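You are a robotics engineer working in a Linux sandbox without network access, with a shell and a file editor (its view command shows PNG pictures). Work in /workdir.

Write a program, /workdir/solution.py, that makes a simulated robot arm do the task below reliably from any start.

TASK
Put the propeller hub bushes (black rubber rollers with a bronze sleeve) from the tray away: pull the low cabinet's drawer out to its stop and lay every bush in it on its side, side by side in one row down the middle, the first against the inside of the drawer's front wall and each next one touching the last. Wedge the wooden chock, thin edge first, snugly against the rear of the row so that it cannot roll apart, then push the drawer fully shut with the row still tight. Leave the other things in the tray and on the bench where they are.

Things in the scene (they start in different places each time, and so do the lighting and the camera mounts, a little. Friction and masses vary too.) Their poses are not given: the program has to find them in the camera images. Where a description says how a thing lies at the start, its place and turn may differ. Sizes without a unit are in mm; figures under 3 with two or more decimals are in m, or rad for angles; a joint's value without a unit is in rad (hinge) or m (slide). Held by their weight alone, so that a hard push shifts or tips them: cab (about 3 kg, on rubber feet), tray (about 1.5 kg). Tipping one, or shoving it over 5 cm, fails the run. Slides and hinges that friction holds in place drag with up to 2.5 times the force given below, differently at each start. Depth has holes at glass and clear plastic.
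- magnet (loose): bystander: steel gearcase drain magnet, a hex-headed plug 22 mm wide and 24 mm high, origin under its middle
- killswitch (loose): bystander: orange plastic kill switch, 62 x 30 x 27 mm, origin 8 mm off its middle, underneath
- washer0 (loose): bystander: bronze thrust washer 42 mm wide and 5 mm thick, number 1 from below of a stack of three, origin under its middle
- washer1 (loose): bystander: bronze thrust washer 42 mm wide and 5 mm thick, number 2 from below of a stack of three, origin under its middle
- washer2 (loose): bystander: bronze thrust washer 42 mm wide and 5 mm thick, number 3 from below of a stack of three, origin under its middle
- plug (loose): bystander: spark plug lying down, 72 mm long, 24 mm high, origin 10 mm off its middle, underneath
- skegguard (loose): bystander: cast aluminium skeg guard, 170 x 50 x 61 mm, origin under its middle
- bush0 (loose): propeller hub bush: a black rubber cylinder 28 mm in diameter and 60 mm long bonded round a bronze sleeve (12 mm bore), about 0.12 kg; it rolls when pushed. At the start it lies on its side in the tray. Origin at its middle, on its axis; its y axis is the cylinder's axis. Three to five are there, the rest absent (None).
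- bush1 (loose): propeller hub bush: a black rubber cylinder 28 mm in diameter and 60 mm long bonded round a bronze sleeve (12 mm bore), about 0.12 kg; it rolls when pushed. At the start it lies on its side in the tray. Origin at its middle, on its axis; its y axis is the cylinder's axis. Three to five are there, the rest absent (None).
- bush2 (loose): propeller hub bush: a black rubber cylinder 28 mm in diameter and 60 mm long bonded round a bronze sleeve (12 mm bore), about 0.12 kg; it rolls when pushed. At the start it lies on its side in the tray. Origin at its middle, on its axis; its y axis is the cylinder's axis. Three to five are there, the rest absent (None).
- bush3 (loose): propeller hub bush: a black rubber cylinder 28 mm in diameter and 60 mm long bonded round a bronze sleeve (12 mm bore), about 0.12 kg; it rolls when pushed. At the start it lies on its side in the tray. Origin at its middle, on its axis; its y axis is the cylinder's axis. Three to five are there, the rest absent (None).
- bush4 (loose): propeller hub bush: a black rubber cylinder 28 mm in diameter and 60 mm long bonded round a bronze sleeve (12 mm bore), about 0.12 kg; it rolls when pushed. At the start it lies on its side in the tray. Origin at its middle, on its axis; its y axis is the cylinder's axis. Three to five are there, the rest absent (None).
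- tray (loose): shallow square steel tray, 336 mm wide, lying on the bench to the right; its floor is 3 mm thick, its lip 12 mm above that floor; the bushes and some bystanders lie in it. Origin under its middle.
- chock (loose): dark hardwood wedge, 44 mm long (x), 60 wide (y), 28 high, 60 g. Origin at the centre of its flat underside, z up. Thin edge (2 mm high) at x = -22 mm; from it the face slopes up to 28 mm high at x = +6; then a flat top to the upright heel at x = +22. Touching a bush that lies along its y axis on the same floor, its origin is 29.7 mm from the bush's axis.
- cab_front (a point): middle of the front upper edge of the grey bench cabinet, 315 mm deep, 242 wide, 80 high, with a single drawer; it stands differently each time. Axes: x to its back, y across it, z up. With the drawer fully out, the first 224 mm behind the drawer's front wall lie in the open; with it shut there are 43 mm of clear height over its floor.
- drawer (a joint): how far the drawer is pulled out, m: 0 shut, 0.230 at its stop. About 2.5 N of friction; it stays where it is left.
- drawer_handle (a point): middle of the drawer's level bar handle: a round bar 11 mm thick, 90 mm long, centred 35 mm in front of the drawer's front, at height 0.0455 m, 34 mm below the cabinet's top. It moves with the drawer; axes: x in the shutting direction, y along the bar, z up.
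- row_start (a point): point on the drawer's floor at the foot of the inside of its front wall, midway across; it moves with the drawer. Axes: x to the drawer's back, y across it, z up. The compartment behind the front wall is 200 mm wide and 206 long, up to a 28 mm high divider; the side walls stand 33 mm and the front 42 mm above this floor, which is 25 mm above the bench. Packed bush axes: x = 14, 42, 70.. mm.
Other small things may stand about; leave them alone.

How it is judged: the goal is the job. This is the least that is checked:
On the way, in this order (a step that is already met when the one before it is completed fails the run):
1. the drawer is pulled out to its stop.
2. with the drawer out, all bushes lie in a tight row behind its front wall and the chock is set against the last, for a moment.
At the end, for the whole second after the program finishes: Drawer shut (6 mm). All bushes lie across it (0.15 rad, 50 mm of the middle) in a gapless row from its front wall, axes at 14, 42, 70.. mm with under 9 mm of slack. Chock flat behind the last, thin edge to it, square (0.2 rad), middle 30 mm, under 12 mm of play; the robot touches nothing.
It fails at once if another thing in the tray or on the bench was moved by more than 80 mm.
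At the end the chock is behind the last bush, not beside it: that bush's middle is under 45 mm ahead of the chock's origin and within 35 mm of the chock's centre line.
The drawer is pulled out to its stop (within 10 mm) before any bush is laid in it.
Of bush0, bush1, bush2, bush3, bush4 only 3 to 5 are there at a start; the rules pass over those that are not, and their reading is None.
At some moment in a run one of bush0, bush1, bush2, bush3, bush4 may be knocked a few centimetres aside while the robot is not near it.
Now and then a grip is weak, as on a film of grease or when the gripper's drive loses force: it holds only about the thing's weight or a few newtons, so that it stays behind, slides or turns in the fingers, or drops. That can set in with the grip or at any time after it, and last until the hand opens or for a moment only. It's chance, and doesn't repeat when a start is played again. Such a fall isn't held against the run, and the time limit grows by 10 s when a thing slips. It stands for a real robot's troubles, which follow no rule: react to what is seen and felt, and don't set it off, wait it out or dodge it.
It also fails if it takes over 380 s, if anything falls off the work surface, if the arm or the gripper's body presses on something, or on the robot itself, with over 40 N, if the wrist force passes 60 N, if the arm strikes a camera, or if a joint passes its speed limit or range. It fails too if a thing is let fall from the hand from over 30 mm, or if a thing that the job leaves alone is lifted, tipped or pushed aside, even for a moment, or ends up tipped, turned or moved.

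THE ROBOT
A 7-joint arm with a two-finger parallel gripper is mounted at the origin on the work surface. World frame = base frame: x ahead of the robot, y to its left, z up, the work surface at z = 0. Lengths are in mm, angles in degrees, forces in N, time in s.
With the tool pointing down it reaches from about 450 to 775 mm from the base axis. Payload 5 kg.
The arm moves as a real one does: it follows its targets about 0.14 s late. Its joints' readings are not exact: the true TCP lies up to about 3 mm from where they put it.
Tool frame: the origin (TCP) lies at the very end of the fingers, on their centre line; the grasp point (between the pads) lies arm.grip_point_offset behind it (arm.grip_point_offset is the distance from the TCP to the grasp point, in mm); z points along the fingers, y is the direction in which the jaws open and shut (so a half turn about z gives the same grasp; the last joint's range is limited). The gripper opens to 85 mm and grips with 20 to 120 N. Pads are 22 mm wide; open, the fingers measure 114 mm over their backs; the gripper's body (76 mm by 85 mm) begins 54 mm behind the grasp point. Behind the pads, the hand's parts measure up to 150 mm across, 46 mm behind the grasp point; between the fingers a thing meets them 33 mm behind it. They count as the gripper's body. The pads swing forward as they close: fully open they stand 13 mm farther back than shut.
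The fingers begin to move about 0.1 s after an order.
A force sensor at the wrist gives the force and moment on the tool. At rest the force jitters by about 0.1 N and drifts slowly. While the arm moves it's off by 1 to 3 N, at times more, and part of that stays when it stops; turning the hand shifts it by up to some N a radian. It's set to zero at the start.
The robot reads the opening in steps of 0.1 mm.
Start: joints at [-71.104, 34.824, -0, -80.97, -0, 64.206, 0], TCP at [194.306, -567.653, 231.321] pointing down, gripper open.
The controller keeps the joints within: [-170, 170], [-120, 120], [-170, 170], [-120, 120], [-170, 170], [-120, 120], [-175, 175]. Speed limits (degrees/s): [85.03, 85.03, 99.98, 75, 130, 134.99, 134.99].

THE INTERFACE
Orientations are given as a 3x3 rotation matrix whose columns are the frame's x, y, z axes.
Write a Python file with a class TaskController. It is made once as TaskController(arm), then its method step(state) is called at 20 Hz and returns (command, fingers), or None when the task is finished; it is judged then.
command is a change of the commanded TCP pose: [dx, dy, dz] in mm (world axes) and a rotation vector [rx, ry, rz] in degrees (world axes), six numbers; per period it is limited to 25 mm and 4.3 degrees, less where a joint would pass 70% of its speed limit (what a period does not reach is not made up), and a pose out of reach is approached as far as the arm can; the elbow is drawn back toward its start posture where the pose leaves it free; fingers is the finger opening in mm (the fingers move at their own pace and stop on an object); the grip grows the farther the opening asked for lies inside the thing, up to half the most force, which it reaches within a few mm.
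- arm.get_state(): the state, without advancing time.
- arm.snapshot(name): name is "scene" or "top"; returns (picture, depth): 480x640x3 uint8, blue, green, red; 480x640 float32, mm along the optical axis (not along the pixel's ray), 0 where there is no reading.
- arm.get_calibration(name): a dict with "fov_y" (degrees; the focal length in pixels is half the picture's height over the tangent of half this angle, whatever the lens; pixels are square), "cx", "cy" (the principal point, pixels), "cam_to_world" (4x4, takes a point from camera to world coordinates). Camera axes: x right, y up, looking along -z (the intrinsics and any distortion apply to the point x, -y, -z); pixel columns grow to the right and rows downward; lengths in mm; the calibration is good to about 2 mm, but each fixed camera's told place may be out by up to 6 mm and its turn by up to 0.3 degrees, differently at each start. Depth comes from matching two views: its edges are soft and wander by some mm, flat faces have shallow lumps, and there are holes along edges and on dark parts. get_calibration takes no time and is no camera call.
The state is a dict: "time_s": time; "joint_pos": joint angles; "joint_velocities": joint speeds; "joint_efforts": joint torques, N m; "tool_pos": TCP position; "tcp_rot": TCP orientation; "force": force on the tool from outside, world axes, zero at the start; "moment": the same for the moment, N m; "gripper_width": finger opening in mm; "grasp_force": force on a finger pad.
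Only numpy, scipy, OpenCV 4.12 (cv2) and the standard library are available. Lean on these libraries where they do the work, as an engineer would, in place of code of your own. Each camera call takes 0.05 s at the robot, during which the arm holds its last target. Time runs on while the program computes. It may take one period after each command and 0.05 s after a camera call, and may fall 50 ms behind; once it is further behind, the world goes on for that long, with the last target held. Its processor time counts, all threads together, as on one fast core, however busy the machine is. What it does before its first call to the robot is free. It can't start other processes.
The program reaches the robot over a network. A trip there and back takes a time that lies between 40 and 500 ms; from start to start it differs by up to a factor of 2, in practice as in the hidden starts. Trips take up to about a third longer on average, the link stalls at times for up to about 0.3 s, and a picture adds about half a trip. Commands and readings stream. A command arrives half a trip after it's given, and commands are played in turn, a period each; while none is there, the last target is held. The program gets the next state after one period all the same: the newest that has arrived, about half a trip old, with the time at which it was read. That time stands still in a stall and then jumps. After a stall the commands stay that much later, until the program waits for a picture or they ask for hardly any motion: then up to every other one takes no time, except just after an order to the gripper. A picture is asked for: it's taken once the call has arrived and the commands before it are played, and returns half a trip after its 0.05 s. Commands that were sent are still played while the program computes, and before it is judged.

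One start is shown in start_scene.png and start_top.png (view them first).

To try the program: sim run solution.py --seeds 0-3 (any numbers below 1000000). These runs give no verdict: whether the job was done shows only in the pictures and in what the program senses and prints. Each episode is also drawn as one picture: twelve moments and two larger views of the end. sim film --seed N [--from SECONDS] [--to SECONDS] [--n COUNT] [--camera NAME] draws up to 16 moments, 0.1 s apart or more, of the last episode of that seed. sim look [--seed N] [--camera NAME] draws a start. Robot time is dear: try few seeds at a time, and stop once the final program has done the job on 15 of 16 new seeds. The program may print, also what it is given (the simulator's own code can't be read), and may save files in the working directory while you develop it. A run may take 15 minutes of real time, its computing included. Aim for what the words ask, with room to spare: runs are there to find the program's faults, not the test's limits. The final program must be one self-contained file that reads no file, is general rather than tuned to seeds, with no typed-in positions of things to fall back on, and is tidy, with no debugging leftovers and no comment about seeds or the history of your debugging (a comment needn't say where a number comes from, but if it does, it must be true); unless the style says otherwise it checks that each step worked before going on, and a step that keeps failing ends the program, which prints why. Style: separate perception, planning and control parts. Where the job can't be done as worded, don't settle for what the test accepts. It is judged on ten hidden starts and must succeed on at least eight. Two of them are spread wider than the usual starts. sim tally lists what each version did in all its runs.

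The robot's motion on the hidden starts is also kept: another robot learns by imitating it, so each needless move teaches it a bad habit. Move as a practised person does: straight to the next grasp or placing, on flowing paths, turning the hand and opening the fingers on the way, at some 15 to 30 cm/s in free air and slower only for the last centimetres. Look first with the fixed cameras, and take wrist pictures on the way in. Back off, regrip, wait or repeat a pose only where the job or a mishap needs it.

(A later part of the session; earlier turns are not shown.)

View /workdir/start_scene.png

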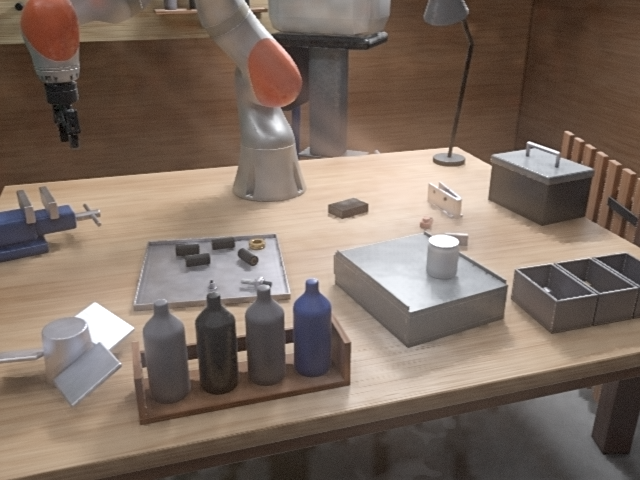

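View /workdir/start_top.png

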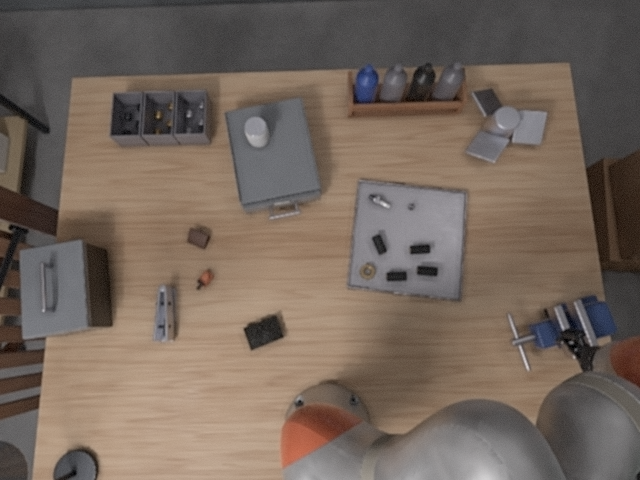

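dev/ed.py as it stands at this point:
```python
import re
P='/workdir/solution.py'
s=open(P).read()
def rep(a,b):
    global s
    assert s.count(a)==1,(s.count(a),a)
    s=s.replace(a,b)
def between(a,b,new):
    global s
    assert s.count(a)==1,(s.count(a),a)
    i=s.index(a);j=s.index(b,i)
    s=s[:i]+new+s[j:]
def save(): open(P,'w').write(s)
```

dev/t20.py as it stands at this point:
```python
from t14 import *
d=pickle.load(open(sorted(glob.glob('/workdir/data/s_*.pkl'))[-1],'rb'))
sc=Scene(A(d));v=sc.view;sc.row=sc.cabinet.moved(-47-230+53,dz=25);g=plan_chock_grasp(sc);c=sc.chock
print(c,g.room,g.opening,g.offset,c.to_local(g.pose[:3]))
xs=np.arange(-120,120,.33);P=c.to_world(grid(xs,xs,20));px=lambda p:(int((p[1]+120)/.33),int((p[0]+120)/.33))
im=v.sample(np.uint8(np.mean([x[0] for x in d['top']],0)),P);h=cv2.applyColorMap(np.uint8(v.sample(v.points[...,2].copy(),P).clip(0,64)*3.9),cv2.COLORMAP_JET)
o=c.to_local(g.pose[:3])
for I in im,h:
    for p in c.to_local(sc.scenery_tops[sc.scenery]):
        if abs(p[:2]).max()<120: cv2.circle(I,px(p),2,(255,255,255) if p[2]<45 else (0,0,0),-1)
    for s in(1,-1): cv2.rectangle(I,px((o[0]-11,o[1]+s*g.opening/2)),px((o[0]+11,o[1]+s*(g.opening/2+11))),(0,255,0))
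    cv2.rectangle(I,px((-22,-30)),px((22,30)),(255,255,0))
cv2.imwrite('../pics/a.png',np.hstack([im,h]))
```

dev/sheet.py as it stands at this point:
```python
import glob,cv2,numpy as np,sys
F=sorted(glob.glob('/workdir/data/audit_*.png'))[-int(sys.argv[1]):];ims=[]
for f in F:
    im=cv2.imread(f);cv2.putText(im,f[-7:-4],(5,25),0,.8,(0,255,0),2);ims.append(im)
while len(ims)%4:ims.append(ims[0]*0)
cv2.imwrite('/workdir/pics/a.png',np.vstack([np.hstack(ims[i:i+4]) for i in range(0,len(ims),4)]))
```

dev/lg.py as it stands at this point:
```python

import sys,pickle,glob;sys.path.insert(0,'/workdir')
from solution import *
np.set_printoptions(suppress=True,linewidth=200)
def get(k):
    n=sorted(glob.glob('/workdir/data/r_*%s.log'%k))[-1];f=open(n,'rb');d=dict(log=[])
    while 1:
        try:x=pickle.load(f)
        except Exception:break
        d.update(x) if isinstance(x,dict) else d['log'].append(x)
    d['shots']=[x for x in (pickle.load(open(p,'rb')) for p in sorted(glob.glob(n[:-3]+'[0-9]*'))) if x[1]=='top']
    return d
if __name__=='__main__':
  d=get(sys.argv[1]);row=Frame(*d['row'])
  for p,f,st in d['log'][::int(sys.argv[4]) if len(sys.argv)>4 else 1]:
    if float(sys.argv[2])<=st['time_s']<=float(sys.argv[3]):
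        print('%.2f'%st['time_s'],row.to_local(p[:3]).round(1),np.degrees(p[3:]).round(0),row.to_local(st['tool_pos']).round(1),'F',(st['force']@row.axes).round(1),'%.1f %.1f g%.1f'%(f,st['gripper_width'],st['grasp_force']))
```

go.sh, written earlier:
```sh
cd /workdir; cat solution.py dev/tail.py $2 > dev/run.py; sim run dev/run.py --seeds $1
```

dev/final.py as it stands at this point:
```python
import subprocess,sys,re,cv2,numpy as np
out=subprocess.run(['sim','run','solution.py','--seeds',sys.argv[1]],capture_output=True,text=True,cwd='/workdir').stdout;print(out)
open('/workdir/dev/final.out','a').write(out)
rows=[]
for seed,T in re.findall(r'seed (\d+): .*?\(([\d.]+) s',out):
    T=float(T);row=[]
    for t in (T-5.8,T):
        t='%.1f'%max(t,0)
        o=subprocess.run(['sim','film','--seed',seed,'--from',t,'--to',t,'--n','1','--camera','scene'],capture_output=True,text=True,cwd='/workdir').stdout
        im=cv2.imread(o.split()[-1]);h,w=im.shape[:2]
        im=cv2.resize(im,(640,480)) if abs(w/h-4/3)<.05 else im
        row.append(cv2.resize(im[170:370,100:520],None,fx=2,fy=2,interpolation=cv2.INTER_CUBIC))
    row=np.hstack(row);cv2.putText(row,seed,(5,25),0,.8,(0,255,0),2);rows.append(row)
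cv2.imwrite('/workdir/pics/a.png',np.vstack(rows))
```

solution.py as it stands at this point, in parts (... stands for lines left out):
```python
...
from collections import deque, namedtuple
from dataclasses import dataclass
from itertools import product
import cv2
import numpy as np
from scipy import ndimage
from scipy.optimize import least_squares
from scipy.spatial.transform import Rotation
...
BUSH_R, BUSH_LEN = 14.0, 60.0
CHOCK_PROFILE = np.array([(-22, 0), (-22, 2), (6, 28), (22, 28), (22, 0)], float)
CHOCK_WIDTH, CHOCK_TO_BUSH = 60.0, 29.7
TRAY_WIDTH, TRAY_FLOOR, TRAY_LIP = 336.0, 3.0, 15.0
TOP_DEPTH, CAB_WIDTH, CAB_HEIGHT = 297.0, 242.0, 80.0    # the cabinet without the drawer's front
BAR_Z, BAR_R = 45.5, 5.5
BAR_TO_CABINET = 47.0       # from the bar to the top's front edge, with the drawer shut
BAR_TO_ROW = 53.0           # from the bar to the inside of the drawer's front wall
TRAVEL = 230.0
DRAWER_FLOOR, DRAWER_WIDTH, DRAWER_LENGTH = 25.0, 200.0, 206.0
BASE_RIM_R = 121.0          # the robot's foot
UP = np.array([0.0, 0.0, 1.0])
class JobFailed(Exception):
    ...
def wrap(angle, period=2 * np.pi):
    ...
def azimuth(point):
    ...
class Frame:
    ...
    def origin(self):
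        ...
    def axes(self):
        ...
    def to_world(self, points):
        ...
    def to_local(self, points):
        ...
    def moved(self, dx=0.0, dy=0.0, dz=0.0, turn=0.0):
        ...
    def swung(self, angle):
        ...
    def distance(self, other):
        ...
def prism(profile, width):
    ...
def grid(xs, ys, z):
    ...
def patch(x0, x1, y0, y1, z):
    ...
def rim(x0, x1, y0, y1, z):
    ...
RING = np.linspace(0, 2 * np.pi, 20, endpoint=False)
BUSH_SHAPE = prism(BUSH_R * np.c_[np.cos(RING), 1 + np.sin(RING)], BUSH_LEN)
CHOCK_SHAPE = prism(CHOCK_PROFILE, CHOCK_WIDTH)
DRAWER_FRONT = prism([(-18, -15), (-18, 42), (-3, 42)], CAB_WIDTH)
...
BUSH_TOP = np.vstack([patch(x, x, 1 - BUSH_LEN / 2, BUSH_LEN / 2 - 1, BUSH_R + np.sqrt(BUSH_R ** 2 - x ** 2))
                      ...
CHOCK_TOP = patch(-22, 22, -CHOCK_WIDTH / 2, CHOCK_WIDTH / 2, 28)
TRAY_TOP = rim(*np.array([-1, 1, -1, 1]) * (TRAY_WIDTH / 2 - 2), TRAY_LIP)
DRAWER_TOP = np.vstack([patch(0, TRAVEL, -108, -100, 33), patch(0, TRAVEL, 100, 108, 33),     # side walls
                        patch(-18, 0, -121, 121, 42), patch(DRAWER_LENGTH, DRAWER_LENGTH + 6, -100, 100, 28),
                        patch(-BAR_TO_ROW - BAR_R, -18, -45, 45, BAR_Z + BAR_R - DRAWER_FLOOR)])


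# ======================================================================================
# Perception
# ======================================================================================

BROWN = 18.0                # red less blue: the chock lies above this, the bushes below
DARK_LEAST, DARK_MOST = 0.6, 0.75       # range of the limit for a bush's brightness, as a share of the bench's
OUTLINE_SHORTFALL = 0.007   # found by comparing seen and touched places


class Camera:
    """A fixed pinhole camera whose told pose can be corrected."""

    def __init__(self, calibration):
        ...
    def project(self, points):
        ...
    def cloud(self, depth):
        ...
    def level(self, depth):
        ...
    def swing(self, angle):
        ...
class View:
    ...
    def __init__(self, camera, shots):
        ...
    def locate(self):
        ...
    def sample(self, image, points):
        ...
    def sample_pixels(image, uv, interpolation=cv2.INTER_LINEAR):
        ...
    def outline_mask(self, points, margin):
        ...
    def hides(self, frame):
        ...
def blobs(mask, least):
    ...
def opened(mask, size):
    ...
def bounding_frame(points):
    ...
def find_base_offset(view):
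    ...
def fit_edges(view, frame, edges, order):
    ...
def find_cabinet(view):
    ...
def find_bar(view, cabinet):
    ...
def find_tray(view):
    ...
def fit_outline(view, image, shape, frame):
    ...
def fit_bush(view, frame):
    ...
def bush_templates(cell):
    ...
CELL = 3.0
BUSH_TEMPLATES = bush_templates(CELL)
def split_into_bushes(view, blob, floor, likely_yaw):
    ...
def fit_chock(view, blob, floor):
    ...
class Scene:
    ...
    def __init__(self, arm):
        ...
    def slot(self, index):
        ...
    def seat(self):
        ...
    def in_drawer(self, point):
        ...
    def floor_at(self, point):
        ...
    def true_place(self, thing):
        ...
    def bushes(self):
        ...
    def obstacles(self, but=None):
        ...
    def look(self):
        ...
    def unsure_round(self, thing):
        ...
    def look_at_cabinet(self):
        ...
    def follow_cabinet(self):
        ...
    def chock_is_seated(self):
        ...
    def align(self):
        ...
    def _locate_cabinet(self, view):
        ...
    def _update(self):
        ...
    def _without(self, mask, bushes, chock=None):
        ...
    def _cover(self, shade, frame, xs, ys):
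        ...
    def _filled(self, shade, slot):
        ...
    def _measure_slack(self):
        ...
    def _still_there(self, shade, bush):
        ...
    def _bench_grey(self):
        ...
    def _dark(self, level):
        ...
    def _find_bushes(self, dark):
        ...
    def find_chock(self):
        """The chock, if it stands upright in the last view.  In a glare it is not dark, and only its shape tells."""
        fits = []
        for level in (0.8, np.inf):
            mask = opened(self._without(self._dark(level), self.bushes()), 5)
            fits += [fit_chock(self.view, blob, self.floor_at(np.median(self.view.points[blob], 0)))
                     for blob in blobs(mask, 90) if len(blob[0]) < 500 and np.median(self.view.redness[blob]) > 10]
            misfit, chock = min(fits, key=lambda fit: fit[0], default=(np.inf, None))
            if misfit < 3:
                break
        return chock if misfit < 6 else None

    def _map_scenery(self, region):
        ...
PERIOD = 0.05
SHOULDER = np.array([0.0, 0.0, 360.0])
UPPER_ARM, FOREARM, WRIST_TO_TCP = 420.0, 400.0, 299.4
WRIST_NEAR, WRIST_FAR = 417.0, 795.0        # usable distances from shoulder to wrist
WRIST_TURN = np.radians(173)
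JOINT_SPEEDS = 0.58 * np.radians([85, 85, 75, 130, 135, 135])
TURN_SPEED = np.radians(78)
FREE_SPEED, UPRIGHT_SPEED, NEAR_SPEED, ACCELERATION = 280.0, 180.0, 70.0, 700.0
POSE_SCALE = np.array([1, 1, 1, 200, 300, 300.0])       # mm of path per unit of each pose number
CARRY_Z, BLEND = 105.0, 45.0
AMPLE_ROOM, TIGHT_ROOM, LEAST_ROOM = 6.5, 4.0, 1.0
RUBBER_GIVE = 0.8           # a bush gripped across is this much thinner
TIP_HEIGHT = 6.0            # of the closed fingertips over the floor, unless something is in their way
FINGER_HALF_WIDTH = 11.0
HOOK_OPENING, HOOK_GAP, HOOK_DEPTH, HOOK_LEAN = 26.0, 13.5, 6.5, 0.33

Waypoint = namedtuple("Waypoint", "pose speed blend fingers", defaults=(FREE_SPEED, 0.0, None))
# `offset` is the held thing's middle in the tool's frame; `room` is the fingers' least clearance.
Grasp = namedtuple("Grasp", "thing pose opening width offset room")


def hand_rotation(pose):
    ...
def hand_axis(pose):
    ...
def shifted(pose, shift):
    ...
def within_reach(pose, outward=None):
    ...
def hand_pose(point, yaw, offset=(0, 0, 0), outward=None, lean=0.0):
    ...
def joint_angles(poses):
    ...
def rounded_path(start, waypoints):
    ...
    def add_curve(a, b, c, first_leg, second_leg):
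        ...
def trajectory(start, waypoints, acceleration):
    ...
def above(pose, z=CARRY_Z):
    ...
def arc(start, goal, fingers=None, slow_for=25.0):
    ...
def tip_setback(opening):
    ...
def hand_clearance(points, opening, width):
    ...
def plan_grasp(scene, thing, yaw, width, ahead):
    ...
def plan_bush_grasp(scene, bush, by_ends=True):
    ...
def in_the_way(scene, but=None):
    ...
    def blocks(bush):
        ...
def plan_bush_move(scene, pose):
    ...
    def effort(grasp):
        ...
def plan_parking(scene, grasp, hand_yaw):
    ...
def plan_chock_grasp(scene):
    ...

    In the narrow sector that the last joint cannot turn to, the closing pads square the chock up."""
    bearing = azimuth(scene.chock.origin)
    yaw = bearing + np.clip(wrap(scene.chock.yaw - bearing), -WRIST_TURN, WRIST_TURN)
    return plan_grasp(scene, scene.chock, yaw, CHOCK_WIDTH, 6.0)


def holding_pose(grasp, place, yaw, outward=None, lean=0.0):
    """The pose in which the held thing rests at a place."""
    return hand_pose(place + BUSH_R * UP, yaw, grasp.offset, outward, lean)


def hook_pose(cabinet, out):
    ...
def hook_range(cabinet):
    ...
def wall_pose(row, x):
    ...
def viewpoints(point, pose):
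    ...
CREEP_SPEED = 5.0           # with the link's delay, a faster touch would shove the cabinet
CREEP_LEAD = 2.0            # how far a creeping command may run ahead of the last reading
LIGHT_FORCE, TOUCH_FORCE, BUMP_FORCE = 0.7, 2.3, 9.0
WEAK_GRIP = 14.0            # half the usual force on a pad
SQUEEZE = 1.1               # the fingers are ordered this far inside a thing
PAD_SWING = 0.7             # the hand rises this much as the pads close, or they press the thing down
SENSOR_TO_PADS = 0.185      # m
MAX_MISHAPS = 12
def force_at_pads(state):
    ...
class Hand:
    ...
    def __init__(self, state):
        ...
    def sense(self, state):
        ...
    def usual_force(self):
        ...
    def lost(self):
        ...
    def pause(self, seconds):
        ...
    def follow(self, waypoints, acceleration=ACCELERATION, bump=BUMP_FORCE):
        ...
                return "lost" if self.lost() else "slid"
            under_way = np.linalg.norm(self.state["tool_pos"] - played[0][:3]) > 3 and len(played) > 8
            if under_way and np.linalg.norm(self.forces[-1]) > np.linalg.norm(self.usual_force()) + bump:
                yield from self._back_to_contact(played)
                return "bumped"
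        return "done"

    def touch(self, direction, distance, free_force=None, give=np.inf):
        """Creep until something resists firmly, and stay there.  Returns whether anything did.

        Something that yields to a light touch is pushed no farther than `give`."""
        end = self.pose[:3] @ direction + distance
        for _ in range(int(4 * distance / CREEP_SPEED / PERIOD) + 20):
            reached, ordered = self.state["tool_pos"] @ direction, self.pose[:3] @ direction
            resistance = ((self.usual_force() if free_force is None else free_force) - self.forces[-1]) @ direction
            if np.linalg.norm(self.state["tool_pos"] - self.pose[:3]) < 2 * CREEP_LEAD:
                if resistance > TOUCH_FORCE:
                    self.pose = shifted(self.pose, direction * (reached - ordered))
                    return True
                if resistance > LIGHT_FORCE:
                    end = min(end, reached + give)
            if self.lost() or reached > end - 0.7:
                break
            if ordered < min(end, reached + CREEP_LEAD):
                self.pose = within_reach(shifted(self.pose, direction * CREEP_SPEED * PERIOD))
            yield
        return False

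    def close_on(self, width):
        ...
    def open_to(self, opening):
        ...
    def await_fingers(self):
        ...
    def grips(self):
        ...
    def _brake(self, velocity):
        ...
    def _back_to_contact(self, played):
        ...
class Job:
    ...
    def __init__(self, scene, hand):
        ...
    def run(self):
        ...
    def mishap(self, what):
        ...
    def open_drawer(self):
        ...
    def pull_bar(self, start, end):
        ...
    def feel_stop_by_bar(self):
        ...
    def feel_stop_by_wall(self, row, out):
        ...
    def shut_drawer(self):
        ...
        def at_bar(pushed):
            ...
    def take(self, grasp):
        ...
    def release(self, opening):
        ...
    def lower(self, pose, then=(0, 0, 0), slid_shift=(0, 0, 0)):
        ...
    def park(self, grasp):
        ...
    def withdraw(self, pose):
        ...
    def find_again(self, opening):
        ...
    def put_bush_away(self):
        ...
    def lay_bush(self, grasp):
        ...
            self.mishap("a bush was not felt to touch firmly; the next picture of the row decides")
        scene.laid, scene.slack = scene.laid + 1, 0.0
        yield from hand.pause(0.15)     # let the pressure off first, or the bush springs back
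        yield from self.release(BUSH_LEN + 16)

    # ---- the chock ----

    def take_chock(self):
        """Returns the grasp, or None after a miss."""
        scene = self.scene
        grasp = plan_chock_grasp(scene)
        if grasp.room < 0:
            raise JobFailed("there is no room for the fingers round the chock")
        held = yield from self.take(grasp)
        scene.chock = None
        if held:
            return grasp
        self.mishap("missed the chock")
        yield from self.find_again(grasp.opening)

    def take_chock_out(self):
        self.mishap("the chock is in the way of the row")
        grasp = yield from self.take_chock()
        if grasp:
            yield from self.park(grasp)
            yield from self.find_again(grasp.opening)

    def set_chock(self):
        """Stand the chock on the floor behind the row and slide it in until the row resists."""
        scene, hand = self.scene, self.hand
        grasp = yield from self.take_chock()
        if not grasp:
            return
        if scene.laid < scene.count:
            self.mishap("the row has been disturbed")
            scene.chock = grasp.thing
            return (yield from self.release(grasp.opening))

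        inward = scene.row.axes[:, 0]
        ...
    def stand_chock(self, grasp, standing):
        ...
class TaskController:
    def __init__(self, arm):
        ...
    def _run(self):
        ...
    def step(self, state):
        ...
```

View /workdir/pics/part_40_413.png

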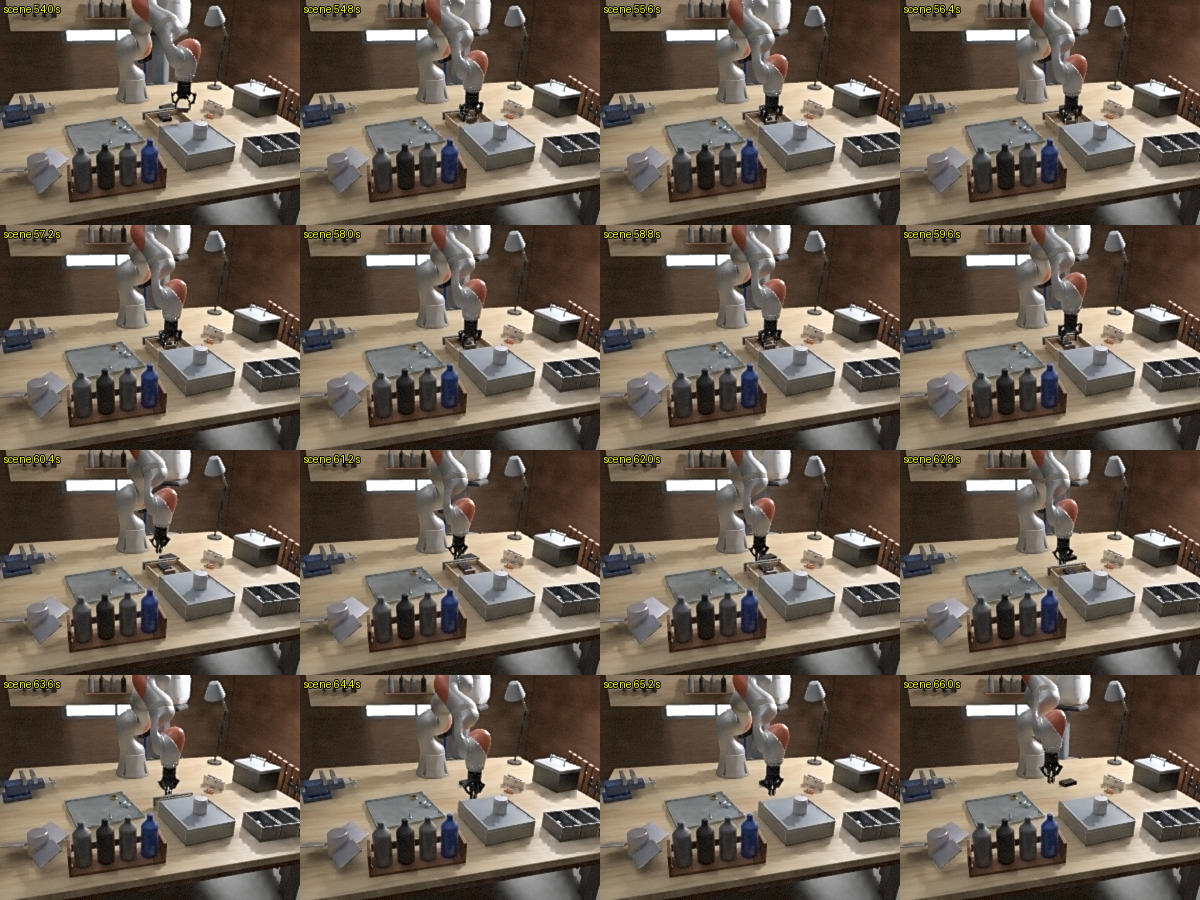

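```bash
cd /workdir/dev; cp ../solution.py sol_v18.py; cat > e28.py <<'EOF'
from ed import *
rep('''def holding_pose(''','''def plan_chock_drag(scene, yaw):
    """A pose just over the chock's top, and a level shift that brings its ends clear for the fingers.

    The chock is not drawn straight towards its heel, over which it would tip."""
    chock = Frame(*scene.true_place(scene.chock), scene.chock.yaw)
    tops = chock.to_local(scene.obstacles(but=scene.chock))
    tops = tops[np.hypot(*tops[:, :2].T) < 140]

    def gap(shift):
        return np.linalg.norm((abs(tops - shift)[:, :2] - (22, CHOCK_WIDTH / 2)).clip(0), axis=1).min(initial=np.inf)

    def merit(shift):
        room = hand_clearance(tops - shift - (6, 0, 1), CHOCK_WIDTH + 16, CHOCK_WIDTH)
        return min(room, 2 * AMPLE_ROOM) - 0.1 * np.linalg.norm(shift)

    shifts = [length * np.array([np.cos(angle), np.sin(angle), 0])
              for length in (15, 25, 40, 55) for angle in np.radians(np.arange(60, 301, 30))]
    least = min(gap(0) - 1, AMPLE_ROOM)
    shifts = [shift for shift in shifts if all(gap(share * shift) > least for share in (0.25, 0.5, 0.75, 1))]
    if not shifts or hand_clearance(tops - (14, 0, 28), DRAG_OPENING, DRAG_OPENING) < 0:
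        raise JobFailed("there is no room for the fingers round the chock")
    return hand_pose(chock.to_world([14, 0, 34]), yaw), chock.axes @ max(shifts, key=merit)


def holding_pose(''')
rep("FINGER_HALF_WIDTH = 11.0\n","FINGER_HALF_WIDTH, DRAG_OPENING = 11.0, 12.0\n")
between('''    def take_chock(self):''','''    def take_chock_out''','''    def take_chock(self):
        """Returns the grasp, or None if the chock has yet to be taken."""
        scene = self.scene
        grasp = plan_chock_grasp(scene)
        if grasp.room < 2 * LEAST_ROOM:
            self.mishap("the chock has to be drawn clear of its neighbours first")
            yield from self.drag_chock(grasp.pose[3])
        elif (yield from self.take(grasp)):
            scene.chock = None
            return grasp
        else:
            self.mishap("missed the chock")
        scene.chock = None
        yield from self.find_again(grasp.opening)

    def drag_chock(self, yaw):
        """Press the fingertips on the chock's top and slide it over the bench."""
        hand = self.hand
        hover, shift = plan_chock_drag(self.scene, yaw)
        arrived = (yield from hand.follow(arc(hand.pose, hover, DRAG_OPENING))) == "done"
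        if arrived and (yield from hand.touch(-UP, 11.0)):
            hand.pose = shifted(hand.pose, -0.2 * UP)
            yield from hand.follow([Waypoint(shifted(hand.pose, shift), 40.0)], bump=25.0)
            yield from hand.pause(0.2)
        yield from hand.follow([Waypoint(above(hand.pose), UPRIGHT_SPEED)], bump=np.inf)

''')
save()
EOF
python3 e28.py; cat >> t20.py <<'EOF'
t=time.process_time();p,s=plan_chock_drag(sc,g.pose[3]);print(s@c.axes,time.process_time()-t)
EOF
python3 t20.py; cat >> tail.py <<'EOF'
_dc=Job.drag_chock
def _dc2(s,y):
    c=s.scene.chock;print(' drag',(plan_chock_drag(s.scene,y)[1]@c.axes).round());s._c=c
    yield from _dc(s,y)
Job.drag_chock=_dc2
_tc=Job.take_chock
def _tc2(s):
    if hasattr(s,'_c'): print(' now',s._c.to_local(s.scene.chock.origin).round(),'%.0f deg'%np.degrees(wrap(s.scene.chock.yaw-s._c.yaw)),'room %.1f'%plan_chock_grasp(s.scene).room)
    return (yield from _tc(s))
Job.take_chock=_tc2
EOF
bash go.sh 413,414,326 dev/audit.py;  python3 sheet.py 3; sim tally | tail -2
```

View /workdir/pics/a.png

```text
Frame(x=np.float64(444.39184913356), y=np.float64(393.59645741972474), z=np.float64(0.0), yaw=np.float64(-2.364806516457966)) -2.9819074816111453 76.0 [-6.          0.         -2.18704576] [ 3.02992475  2.07390462 11.81295424]
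[20.         34.64101615  0.        ] 0.016666943999999795
seed 413: ran (62.11 s, 0.21 s of it while the program computed)
  peaks (forces smoothed over 0.04 s; joint_speed as a share of its limit): {'wrist_N': 17.86, 'joint_speed': 0.56}
  printed:
    898223; bar 0.4; 7s out 6.8; n 3 cab 659 107 dx -1.4; 15s out 2.6;(e3.4) align 0.06 deg; 23s out 2.9;(e3.1) 31s out 1.6;(e4.4) 39s down 2.5; 41s out 3.7; 48s in 4.5; T=49 F=0.1; AUDIT laid 3 chock (array([ 6.5, -0.3]), np.float64(4.8))
    Done: 3 bushes laid and chocked, drawer shut.
     peaks [8, 10, 8, 7, 19, 3, 12]
seed 414: ran (127.87 s, 0.46 s of it while the program computed)
  peaks (forces smoothed over 0.04 s; joint_speed as a share of its limit): {'wrist_N': 34.56, 'joint_speed': 0.57}
  printed:
    894884; bar -1.9; 7s out 4.8; n 5 cab 673 98 dx 0.6; 15s out 3.2;(e2.8) align -0.02 deg; 22s out 4.4;(e1.6) 30s out 3.7;(e2.3) 38s out 4.6;(e1.4) look12 laid 0 loose 0 -> 4 [] [([42.0, 0.0], 0), ([70.0, 0.0], 0), ([98.0, 0.0], 0), ([16.0, -33.0], 1)]
    44.3 s: the row has been disturbed
    
     grasp [499.  63.  30.] room 2.0 76.0 [-2.  0. -9.] False
     48s down MISS 19.5;52.5 s: a bush has to be set aside first
    
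     grasp [481.  23.  26.] room 4.9 76.0 [ -2.   0. -13.] True
     look17 laid 0 loose 4 -> 4 [0.0, 3.4, 0.0, 0.0] [([70.0, 0.0], 0), ([98.0, 0.0], 0)]
     60s out 2.8;(e3.2)
     grasp [522.  68.  30.] room 5.8 76.0 [ 2.  0. -9.] True
     65s out 4.9;(e1.1) 71s out 4.9; look22 laid 3 loose 2 -> 2 [0.0, 3.3] []
    (e1.1) 79s out 4.9;(e1.1) 88s out 3.4;(e2.6)89.2 s: the chock has to be drawn clear of its neighbours first
     drag [20. 35.  0.]
     93s down 4.5; now [20. 36.  0.] 1 deg room 6.5
     105s down 1.8; 106s out 0.3; 113s in 4.5; T=115 F=0.1; AUDIT laid 5 chock (array([1.5, 0.1]), np.float64(-0.7))
    Done: 5 bushes laid and chocked, drawer shut.
     peaks [7, 10, 10, 8, 9, 3, 12, 10, 9, 8, 8, 36, 20, 3, 14]
seed 326: ran (68.11 s, 0.23 s of it while the program computed)
  peaks (forces smoothed over 0.04 s; joint_speed as a share of its limit): {'wrist_N': 29.28, 'joint_speed': 0.48}
  printed:
    935635; bar 1.7; 7s out 6.5; n 3 cab 660 106 dx -1.1; 15s out 1.6;(e4.4) align 0.16 deg; 22s out 2.6;(e3.4) 30s out 2.1;(e3.9)31.3 s: the chock has to be drawn clear of its neighbours first
     drag [-12.  22.   0.]
     34s down 4.8; now [-12.  21.   0.] 1 deg room 6.5
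     45s down 1.7; 47s out 1.1; 53s in 4.9; T=55 F=0.2; AUDIT laid 3 chock (array([2.6, 0.2]), np.float64(1.4))
    Done: 3 bushes laid and chocked, drawer shut.
     peaks [12, 10, 8, 8, 29, 18, 4, 18]
seed 326 drawn, picture: /workdir/pics/film_119_326.png
seed 413 drawn, picture: /workdir/pics/film_119_413.png
seed 414 drawn, picture: /workdir/pics/film_119_414.png
3 run
version 19, dev/run.py: 3 runs, on seeds 326,413-414; peak wrist force 35 N, highest fall 0 mm, largest shift of a thing to be left alone 0 mm
The program as it stands hasn't run.
```

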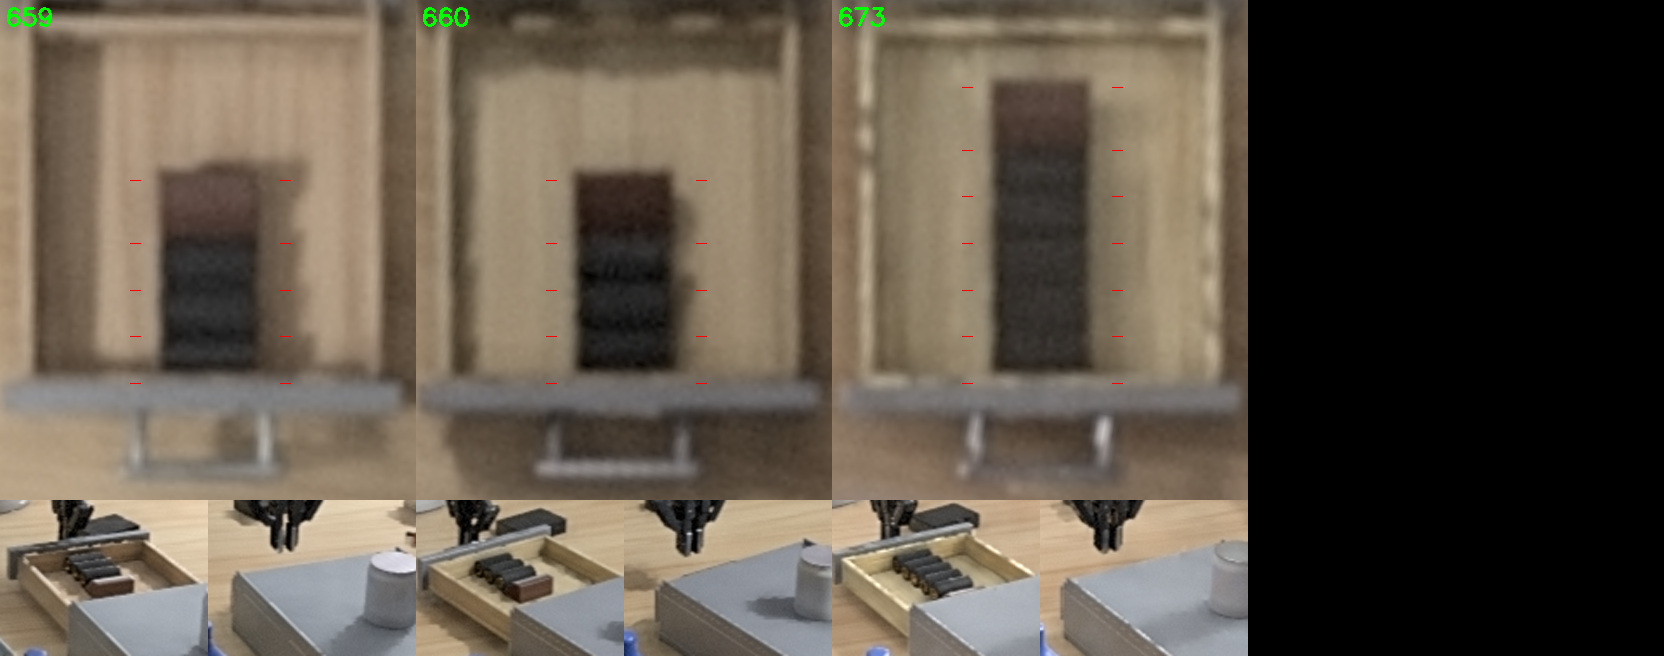

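```bash
cd /workdir/dev; cat > t21.py <<'EOF'
from lg import *
import os
for n in sorted(glob.glob('/workdir/data/r_*.log'),key=os.path.getmtime)[-22:]:
    f=open(n,'rb');L=[];row=None
    while 1:
        try:x=pickle.load(f)
        except Exception:break
        if isinstance(x,dict): row=x.get('row',row)
        else:L.append(x)
    if not row or len(L)<500: continue
    row=Frame(*row);d=row.axes[:,0];P=np.array([l[0][:3]@d for l in L]);h=Hand(L[0][2]);R=[]
    for l in L: h.sense(l[2]);R.append((h.usual_force()-h.forces[-1])@d)
    R=np.array(R);dp=np.diff(P);out=[]
    for sg,fg in((-1,13.5),(1,12.)):
        i=[k for k in range(10,len(dp)) if abs(dp[k]-sg*.25)<.01 and L[k][1]==fg and abs(P[k]-P[k-30])>50]
        if i: i=i[0];out.append((sg*R[i-12:i+10:2]).round(1))
    print(n[-10:-4],*out)
EOF
python3 t21.py
```

```text
240891 [ 0.4  0.1 -0.4 -0.8 -1.  -1.2 -1.  -0.2 -0.   0.1  0.1] [-0.2 -0.2 -0.3 -0.3 -0.3 -0.3 -0.3 -0.2 -0.1  0.1  0.1]
243954 [ 0.3  0.1 -0.3 -0.8 -1.  -1.1 -0.7 -0.2 -0.   0.2  0.2] [-0.3 -0.3 -0.4 -0.5 -0.4 -0.4 -0.3 -0.3 -0.1  0.2  0.1]
249800 [ 0.3  0.1 -0.3 -0.7 -0.9 -1.  -1.  -0.5  0.1  0.2  0.2] [-0.1 -0.3 -0.3 -0.5 -0.5 -0.2 -0.3 -0.2 -0.   0.1  0.2]
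237095 [ 0.3  0.1 -0.3 -0.7 -1.  -1.3 -0.8  0.  -0.   0.1  0.1] [-0.2 -0.3 -0.4 -0.4 -0.4 -0.3 -0.2 -0.2 -0.   0.2  0.1]
289880 [ 0.2 -0.2 -0.1 -0.1  0.   0.3  0.4  0.2  0.2  0.2  0.2] [-0.2 -0.3 -0.3 -0.5 -0.4 -0.2 -0.4 -0.2 -0.   0.2  0.2]
279716 [ 0.3 -0.2 -0.6 -0.7 -0.8 -0.7 -0.6 -0.2  0.   0.3  0.2] [-0.3 -0.4 -0.4 -0.5 -0.3 -0.3 -0.3 -0.2 -0.1  0.   0.2]
270066 [ 0.3  0.  -0.4 -0.8 -1.  -1.1 -0.8 -0.3 -0.   0.1  0.2] [-0.2 -0.4 -0.3 -0.5 -0.3 -0.3 -0.1 -0.1  0.   0.2  0.2]
265179 [ 0.2  0.1 -0.4 -0.6 -1.  -1.1 -0.9 -0.3 -0.1  0.2  0.1] [-0.3 -0.4 -0.3 -0.5 -0.4 -0.3 -0.3 -0.2  0.   0.3  0.2]
186403 [ 0.2  0.  -0.4 -0.8 -0.9 -1.2 -1.  -0.3  0.   0.1  0.1] [-0.2 -0.3 -0.3 -0.4 -0.4 -0.3 -0.3 -0.2 -0.   0.2  0.2]
186216 [ 0.1 -0.1 -0.5 -0.8 -1.1 -1.1 -0.9 -0.2  0.   0.2  0.2] [-0.1 -0.3 -0.2 -0.3 -0.3 -0.2 -0.3 -0.3 -0.1  0.1  0.1]
210574 [ 0.3  0.1 -0.4 -0.6 -1.1 -1.1 -0.9 -0.3 -0.   0.2  0.1] [-0.2 -0.3 -0.3 -0.5 -0.3 -0.4 -0.2 -0.3  0.   0.2  0.1]
834079 [ 0.2 -0.3 -0.6 -0.4 -0.3 -0.3 -0.2 -0.1  0.1  0.4  0.2] [-0.2 -0.3 -0.4 -0.4 -0.4 -0.4 -0.3 -0.2  0.   0.1  0.1]
811211 [ 0.3 -0.1 -0.5 -0.8 -0.9 -1.  -0.8 -0.3  0.1  0.2  0.2] [-0.3 -0.3 -0.3 -0.4 -0.3 -0.3 -0.4 -0.2 -0.2  0.1  0.2]
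852761 [ 0.1 -0.2 -0.7 -0.5 -0.5 -0.5 -0.1  0.1  0.2  0.3  0.3] [-0.1 -0.4 -0.4 -0.3 -0.4 -0.4 -0.2 -0.2 -0.   0.2  0.1]
454955 [ 0.4 -0.2 -0.6 -0.5 -0.5 -0.6 -0.3 -0.1  0.1  0.2  0. ] [-0.2 -0.3 -0.3 -0.3 -0.4 -0.3 -0.2 -0.2 -0.   0.1  0.2]
452185 [ 0.3  0.2 -0.2 -0.7 -1.  -1.3 -1.  -0.5 -0.1  0.2  0.2] [-0.3 -0.3 -0.4 -0.4 -0.2 -0.3 -0.3 -0.2 -0.   0.1 -0. ]
449108 [ 0.3 -0.  -0.4 -0.7 -0.9 -1.1 -1.  -0.2  0.   0.3  0.2] [-0.2 -0.4 -0.3 -0.4 -0.4 -0.4 -0.3 -0.3 -0.   0.1  0.2]
456544 [ 0.2 -0.  -0.6 -0.8 -0.9 -1.  -0.9 -0.3 -0.1  0.2  0.2] [-0.1 -0.3 -0.4 -0.3 -0.4 -0.3 -0.2 -0.3 -0.1  0.1  0.1]
898223 [ 0.2 -0.1 -0.6 -0.5 -0.5 -0.6 -0.3  0.   0.1  0.2  0.1] [-0.1 -0.2 -0.4 -0.4 -0.4 -0.2 -0.2 -0.2 -0.1  0.1  0.1]
935635 [ 0.4 -0.2 -0.6 -0.5 -0.5 -0.6 -0.3 -0.1  0.1  0.2  0. ] [-0.2 -0.3 -0.4 -0.3 -0.3 -0.3 -0.3 -0.2 -0.   0.1  0.1]
894884 [ 0.2  0.  -0.5 -0.7 -0.7 -0.7 -0.7 -0.   0.   0.2  0.1] [-0.2 -0.3 -0.4 -0.4 -0.4 -0.3 -0.3 -0.3 -0.1  0.1  0.3]
```

```bash
cd /workdir/dev; cat > e29.py <<'EOF'
from ed import *
rep("free_force=None, give=np.inf):","free_force=None, give=np.inf, lead=CREEP_LEAD):")
rep("min(end, reached + CREEP_LEAD)","min(end, reached + lead)")
rep("hand.touch(-UP, 11.0))","hand.touch(-UP, 11.0, lead=CREEP_LEAD / 2))")
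rep('''BROWN = 18.0                # red less blue: the chock lies above this, the bushes below
DARK_LEAST, DARK_MOST = 0.6, 0.75       # range of the limit for a bush's brightness, as a share of the bench's
OUTLINE_SHORTFALL = 0.007   # found''','''BROWN = 14.0                        # red less blue: the chock lies above this, the bushes below
DARK_LEAST, DARK_MOST = 0.6, 0.75   # range of the limit for a bush's brightness, as a share of the bench's
OUTLINE_SHORTFALL = 0.007           # found''')
rep("np.median(self.view.redness[blob]) > 10]","np.median(self.view.redness[blob]) > 0.7 * BROWN]")
save()
EOF
python3 e29.py; python3 t14.py > t14.out; grep -c FAIL t14.out; wc -l t14.out; cd ..; python3 -m pyflakes solution.py; awk 'length>120' solution.py; grep -n -i -E "seed|debug|todo|open\(|print\(" solution.py; sed -n '/^class Scene/,/def slot/p;/def _update/,/def _find_bushes/p' solution.py
```

```bash
cd /workdir/dev; python3 - <<'EOF'
s=open('final.py').read()
s=s.replace("(T-5.8,T)","(T-7.1,T-5.8,T)").replace("cv2.resize(im[170:370,100:520],None,fx=2,fy=2,interpolation=cv2.INTER_CUBIC)","cv2.resize(im[180:320,240:440],None,fx=2.6,fy=2.6,interpolation=cv2.INTER_CUBIC) if t!='%.1f'%T else cv2.resize(im[170:370,100:520],(764,364))")
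open('final.py','w').write(s)
EOF
echo ---- >> final.out
```

```text
0
73 t14.out
                     for blob in blobs(mask, 90) if len(blob[0]) < 500 and np.median(self.view.redness[blob]) > 0.7 * BROWN]
1095:        print(f"Done: {scene.count} bushes laid and chocked, drawer shut.")
1098:        print(f"{self.hand.state['time_s']:.1f} s: {what}")
1414:            print(f"Stopped: {reason}.")
class Scene:
    """What is known of the bench, kept up to date from the top camera."""

    def __init__(self, arm):
        self.arm = arm
        self.camera = Camera(arm.get_calibration("top"))
        view = self.view = View(self.camera, [arm.snapshot("top") for _ in range(3)])
        self.camera.level(view.depth)
        self.camera.pos[:2] -= find_base_offset(view)
        view.locate()
        self.bench = abs(view.height) < 5
        self.reachable = (view.points[..., 0] > 100) & (np.hypot(view.points[..., 0], view.points[..., 1]) < 900)

        self.tray = find_tray(view)
        self._locate_cabinet(view)
        self.row = None             # foot of the front wall's inside, once the drawer is at its stop
        self.laid = 0               # bushes in the row
        self.slack = 0.0            # how much longer the row is than a tight one
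        self.chock = None           # None while its place is unknown
        self.aligned = False        # whether the camera has been aligned with the arm on a laid bush
        self.in_tray = view.outline_mask(self.tray.to_world(TRAY_TOP), 2)
        self.scenery = np.zeros(view.grey.shape, bool)
        self.scenery_tops = np.zeros_like(view.points)
        self.stale = np.zeros(view.grey.shape, bool)    # where a rolling bush may have moved the scenery
        self.loose = [bush for bush in self._find_bushes(self._dark(DARK_MOST)) if bush.z == TRAY_FLOOR]
        self.chock = self.find_chock()
        self.count = len(self.loose)
        if self.chock is None:
            raise JobFailed("the chock is not in view")
        if not 3 <= self.count <= 5:
            raise JobFailed(f"{self.count} bushes seen in the tray, where there should be three to five")
        self._map_scenery(self.reachable)
        bodies = np.vstack([bush.to_world(grid(range(-9, 10, 2), range(-24, 25, 2), BUSH_R)) for bush in self.loose])
        shine = np.percentile(view.sample(view.grey, bodies), 90) / self._bench_grey()
        self.dark_level = np.clip(shine + 0.18, DARK_LEAST, DARK_MOST)

    def slot(self, index):
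    def _update(self):
        view = self.view = View(self.camera, [self.arm.snapshot("top")])
        dark = self._dark(self.dark_level)
        shade = np.float32(dark)
        slots = [self.slot(index) for index in range(self.count)]
        filled = [index < self.laid if view.hides(slot) else self._filled(shade, slot)
                  for index, slot in enumerate(slots)]
        self.laid = (filled + [False]).index(False)
        if not view.hides(self.slot(self.laid - 0.5)):
            self.slack = self._measure_slack() if self.laid else 0.0

        placed = [slot for slot, full in zip(slots, filled) if full]
        loose = [bush for bush in self.loose if all(bush.distance(slot) > BUSH_R for slot in placed)]
        hidden = [bush for bush in loose if view.hides(bush)]
        still = [bush for bush in loose if bush not in hidden and self._still_there(shade, bush)]
        moved = self._find_bushes(self._without(dark, placed + still, self.chock))
        moved = [bush for bush in moved if not view.hides(bush)]
        self.loose = (placed[self.laid:] + still + moved + hidden)[:self.count - self.laid]

    def _without(self, mask, bushes, chock=None):
        """A mask less these things and less the drawer's front, which looks dark in shadow."""
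        shapes = [bush.to_world(BUSH_SHAPE) for bush in bushes]
        shapes += [chock.to_world(CHOCK_SHAPE)] if chock else []
        shapes += [self.row.to_world(DRAWER_FRONT)] if self.row else []
        for corners in shapes:
            mask = mask & ~self.view.outline_mask(corners, 0)
        return opened(mask, 3) > 0

    def _cover(self, shade, frame, xs, ys):
        return self.view.sample(shade, frame.to_world(grid(xs, ys, BUSH_R))).mean()

    def _filled(self, shade, slot):
        """Whether a bush lies in this place of the row, allowing for slack and for what the front wall hides."""
        xs = range(-3, 8, 2)
        beside = max(self._cover(shade, slot, xs, ys) for ys in ([-46, -43, -40], [40, 43, 46]))
        return self._cover(shade, slot, xs, range(-22, 23, 2)) > 0.8 and beside < 0.5

    def _measure_slack(self):
        """How far behind its place the row's rear edge lies, on the worse side."""
        xs = np.arange(-12, 26, 0.5)
        strips = self.row.to_world(grid(2 * BUSH_R * self.laid + xs, [-20, -16, -12, 12, 16, 20], BUSH_R))
        profiles = np.sqrt(self.view.sample(self.view.blue, strips).reshape(-1, 2, 3).mean(2))
        rise = profiles[12:] - profiles[:-12]
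        return xs[6:-6][rise.argmax(0)][rise.max(0) > 1].max(initial=0.0)

    def _still_there(self, shade, bush):
        if self._cover(shade, bush, range(-7, 8, 2), range(-22, 23, 2)) < 0.7:
            return False
        seen, support = fit_bush(self.view, bush)
        return support > 0.2 and seen.distance(bush) < 3 and abs(seen.yaw - bush.yaw) < 0.07

    def _bench_grey(self):
        return np.median(self.view.grey[::4, ::4][(self.bench & (self.view.height < 10))[::4, ::4]])

    def _dark(self, level):
        """Pixels of dark things that stand clear of the bench, less the scenery outside the tray."""
        view = self.view
        mask = (view.grey < level * self._bench_grey()) & (view.height > 11) & (view.height < 85)
        if self.row is not None:
            floor = view.outline_mask(self.row.to_world(rim(0, TRAVEL, -100, 100, 0)), 0)
            mask &= ~floor | (view.height > DRAWER_FLOOR + 9)
        mask &= self.in_tray | (cv2.dilate(np.uint8(self.scenery), None) == 0)
        return opened(mask & self.reachable, 3) > 0

    def _find_bushes(self, dark):
```

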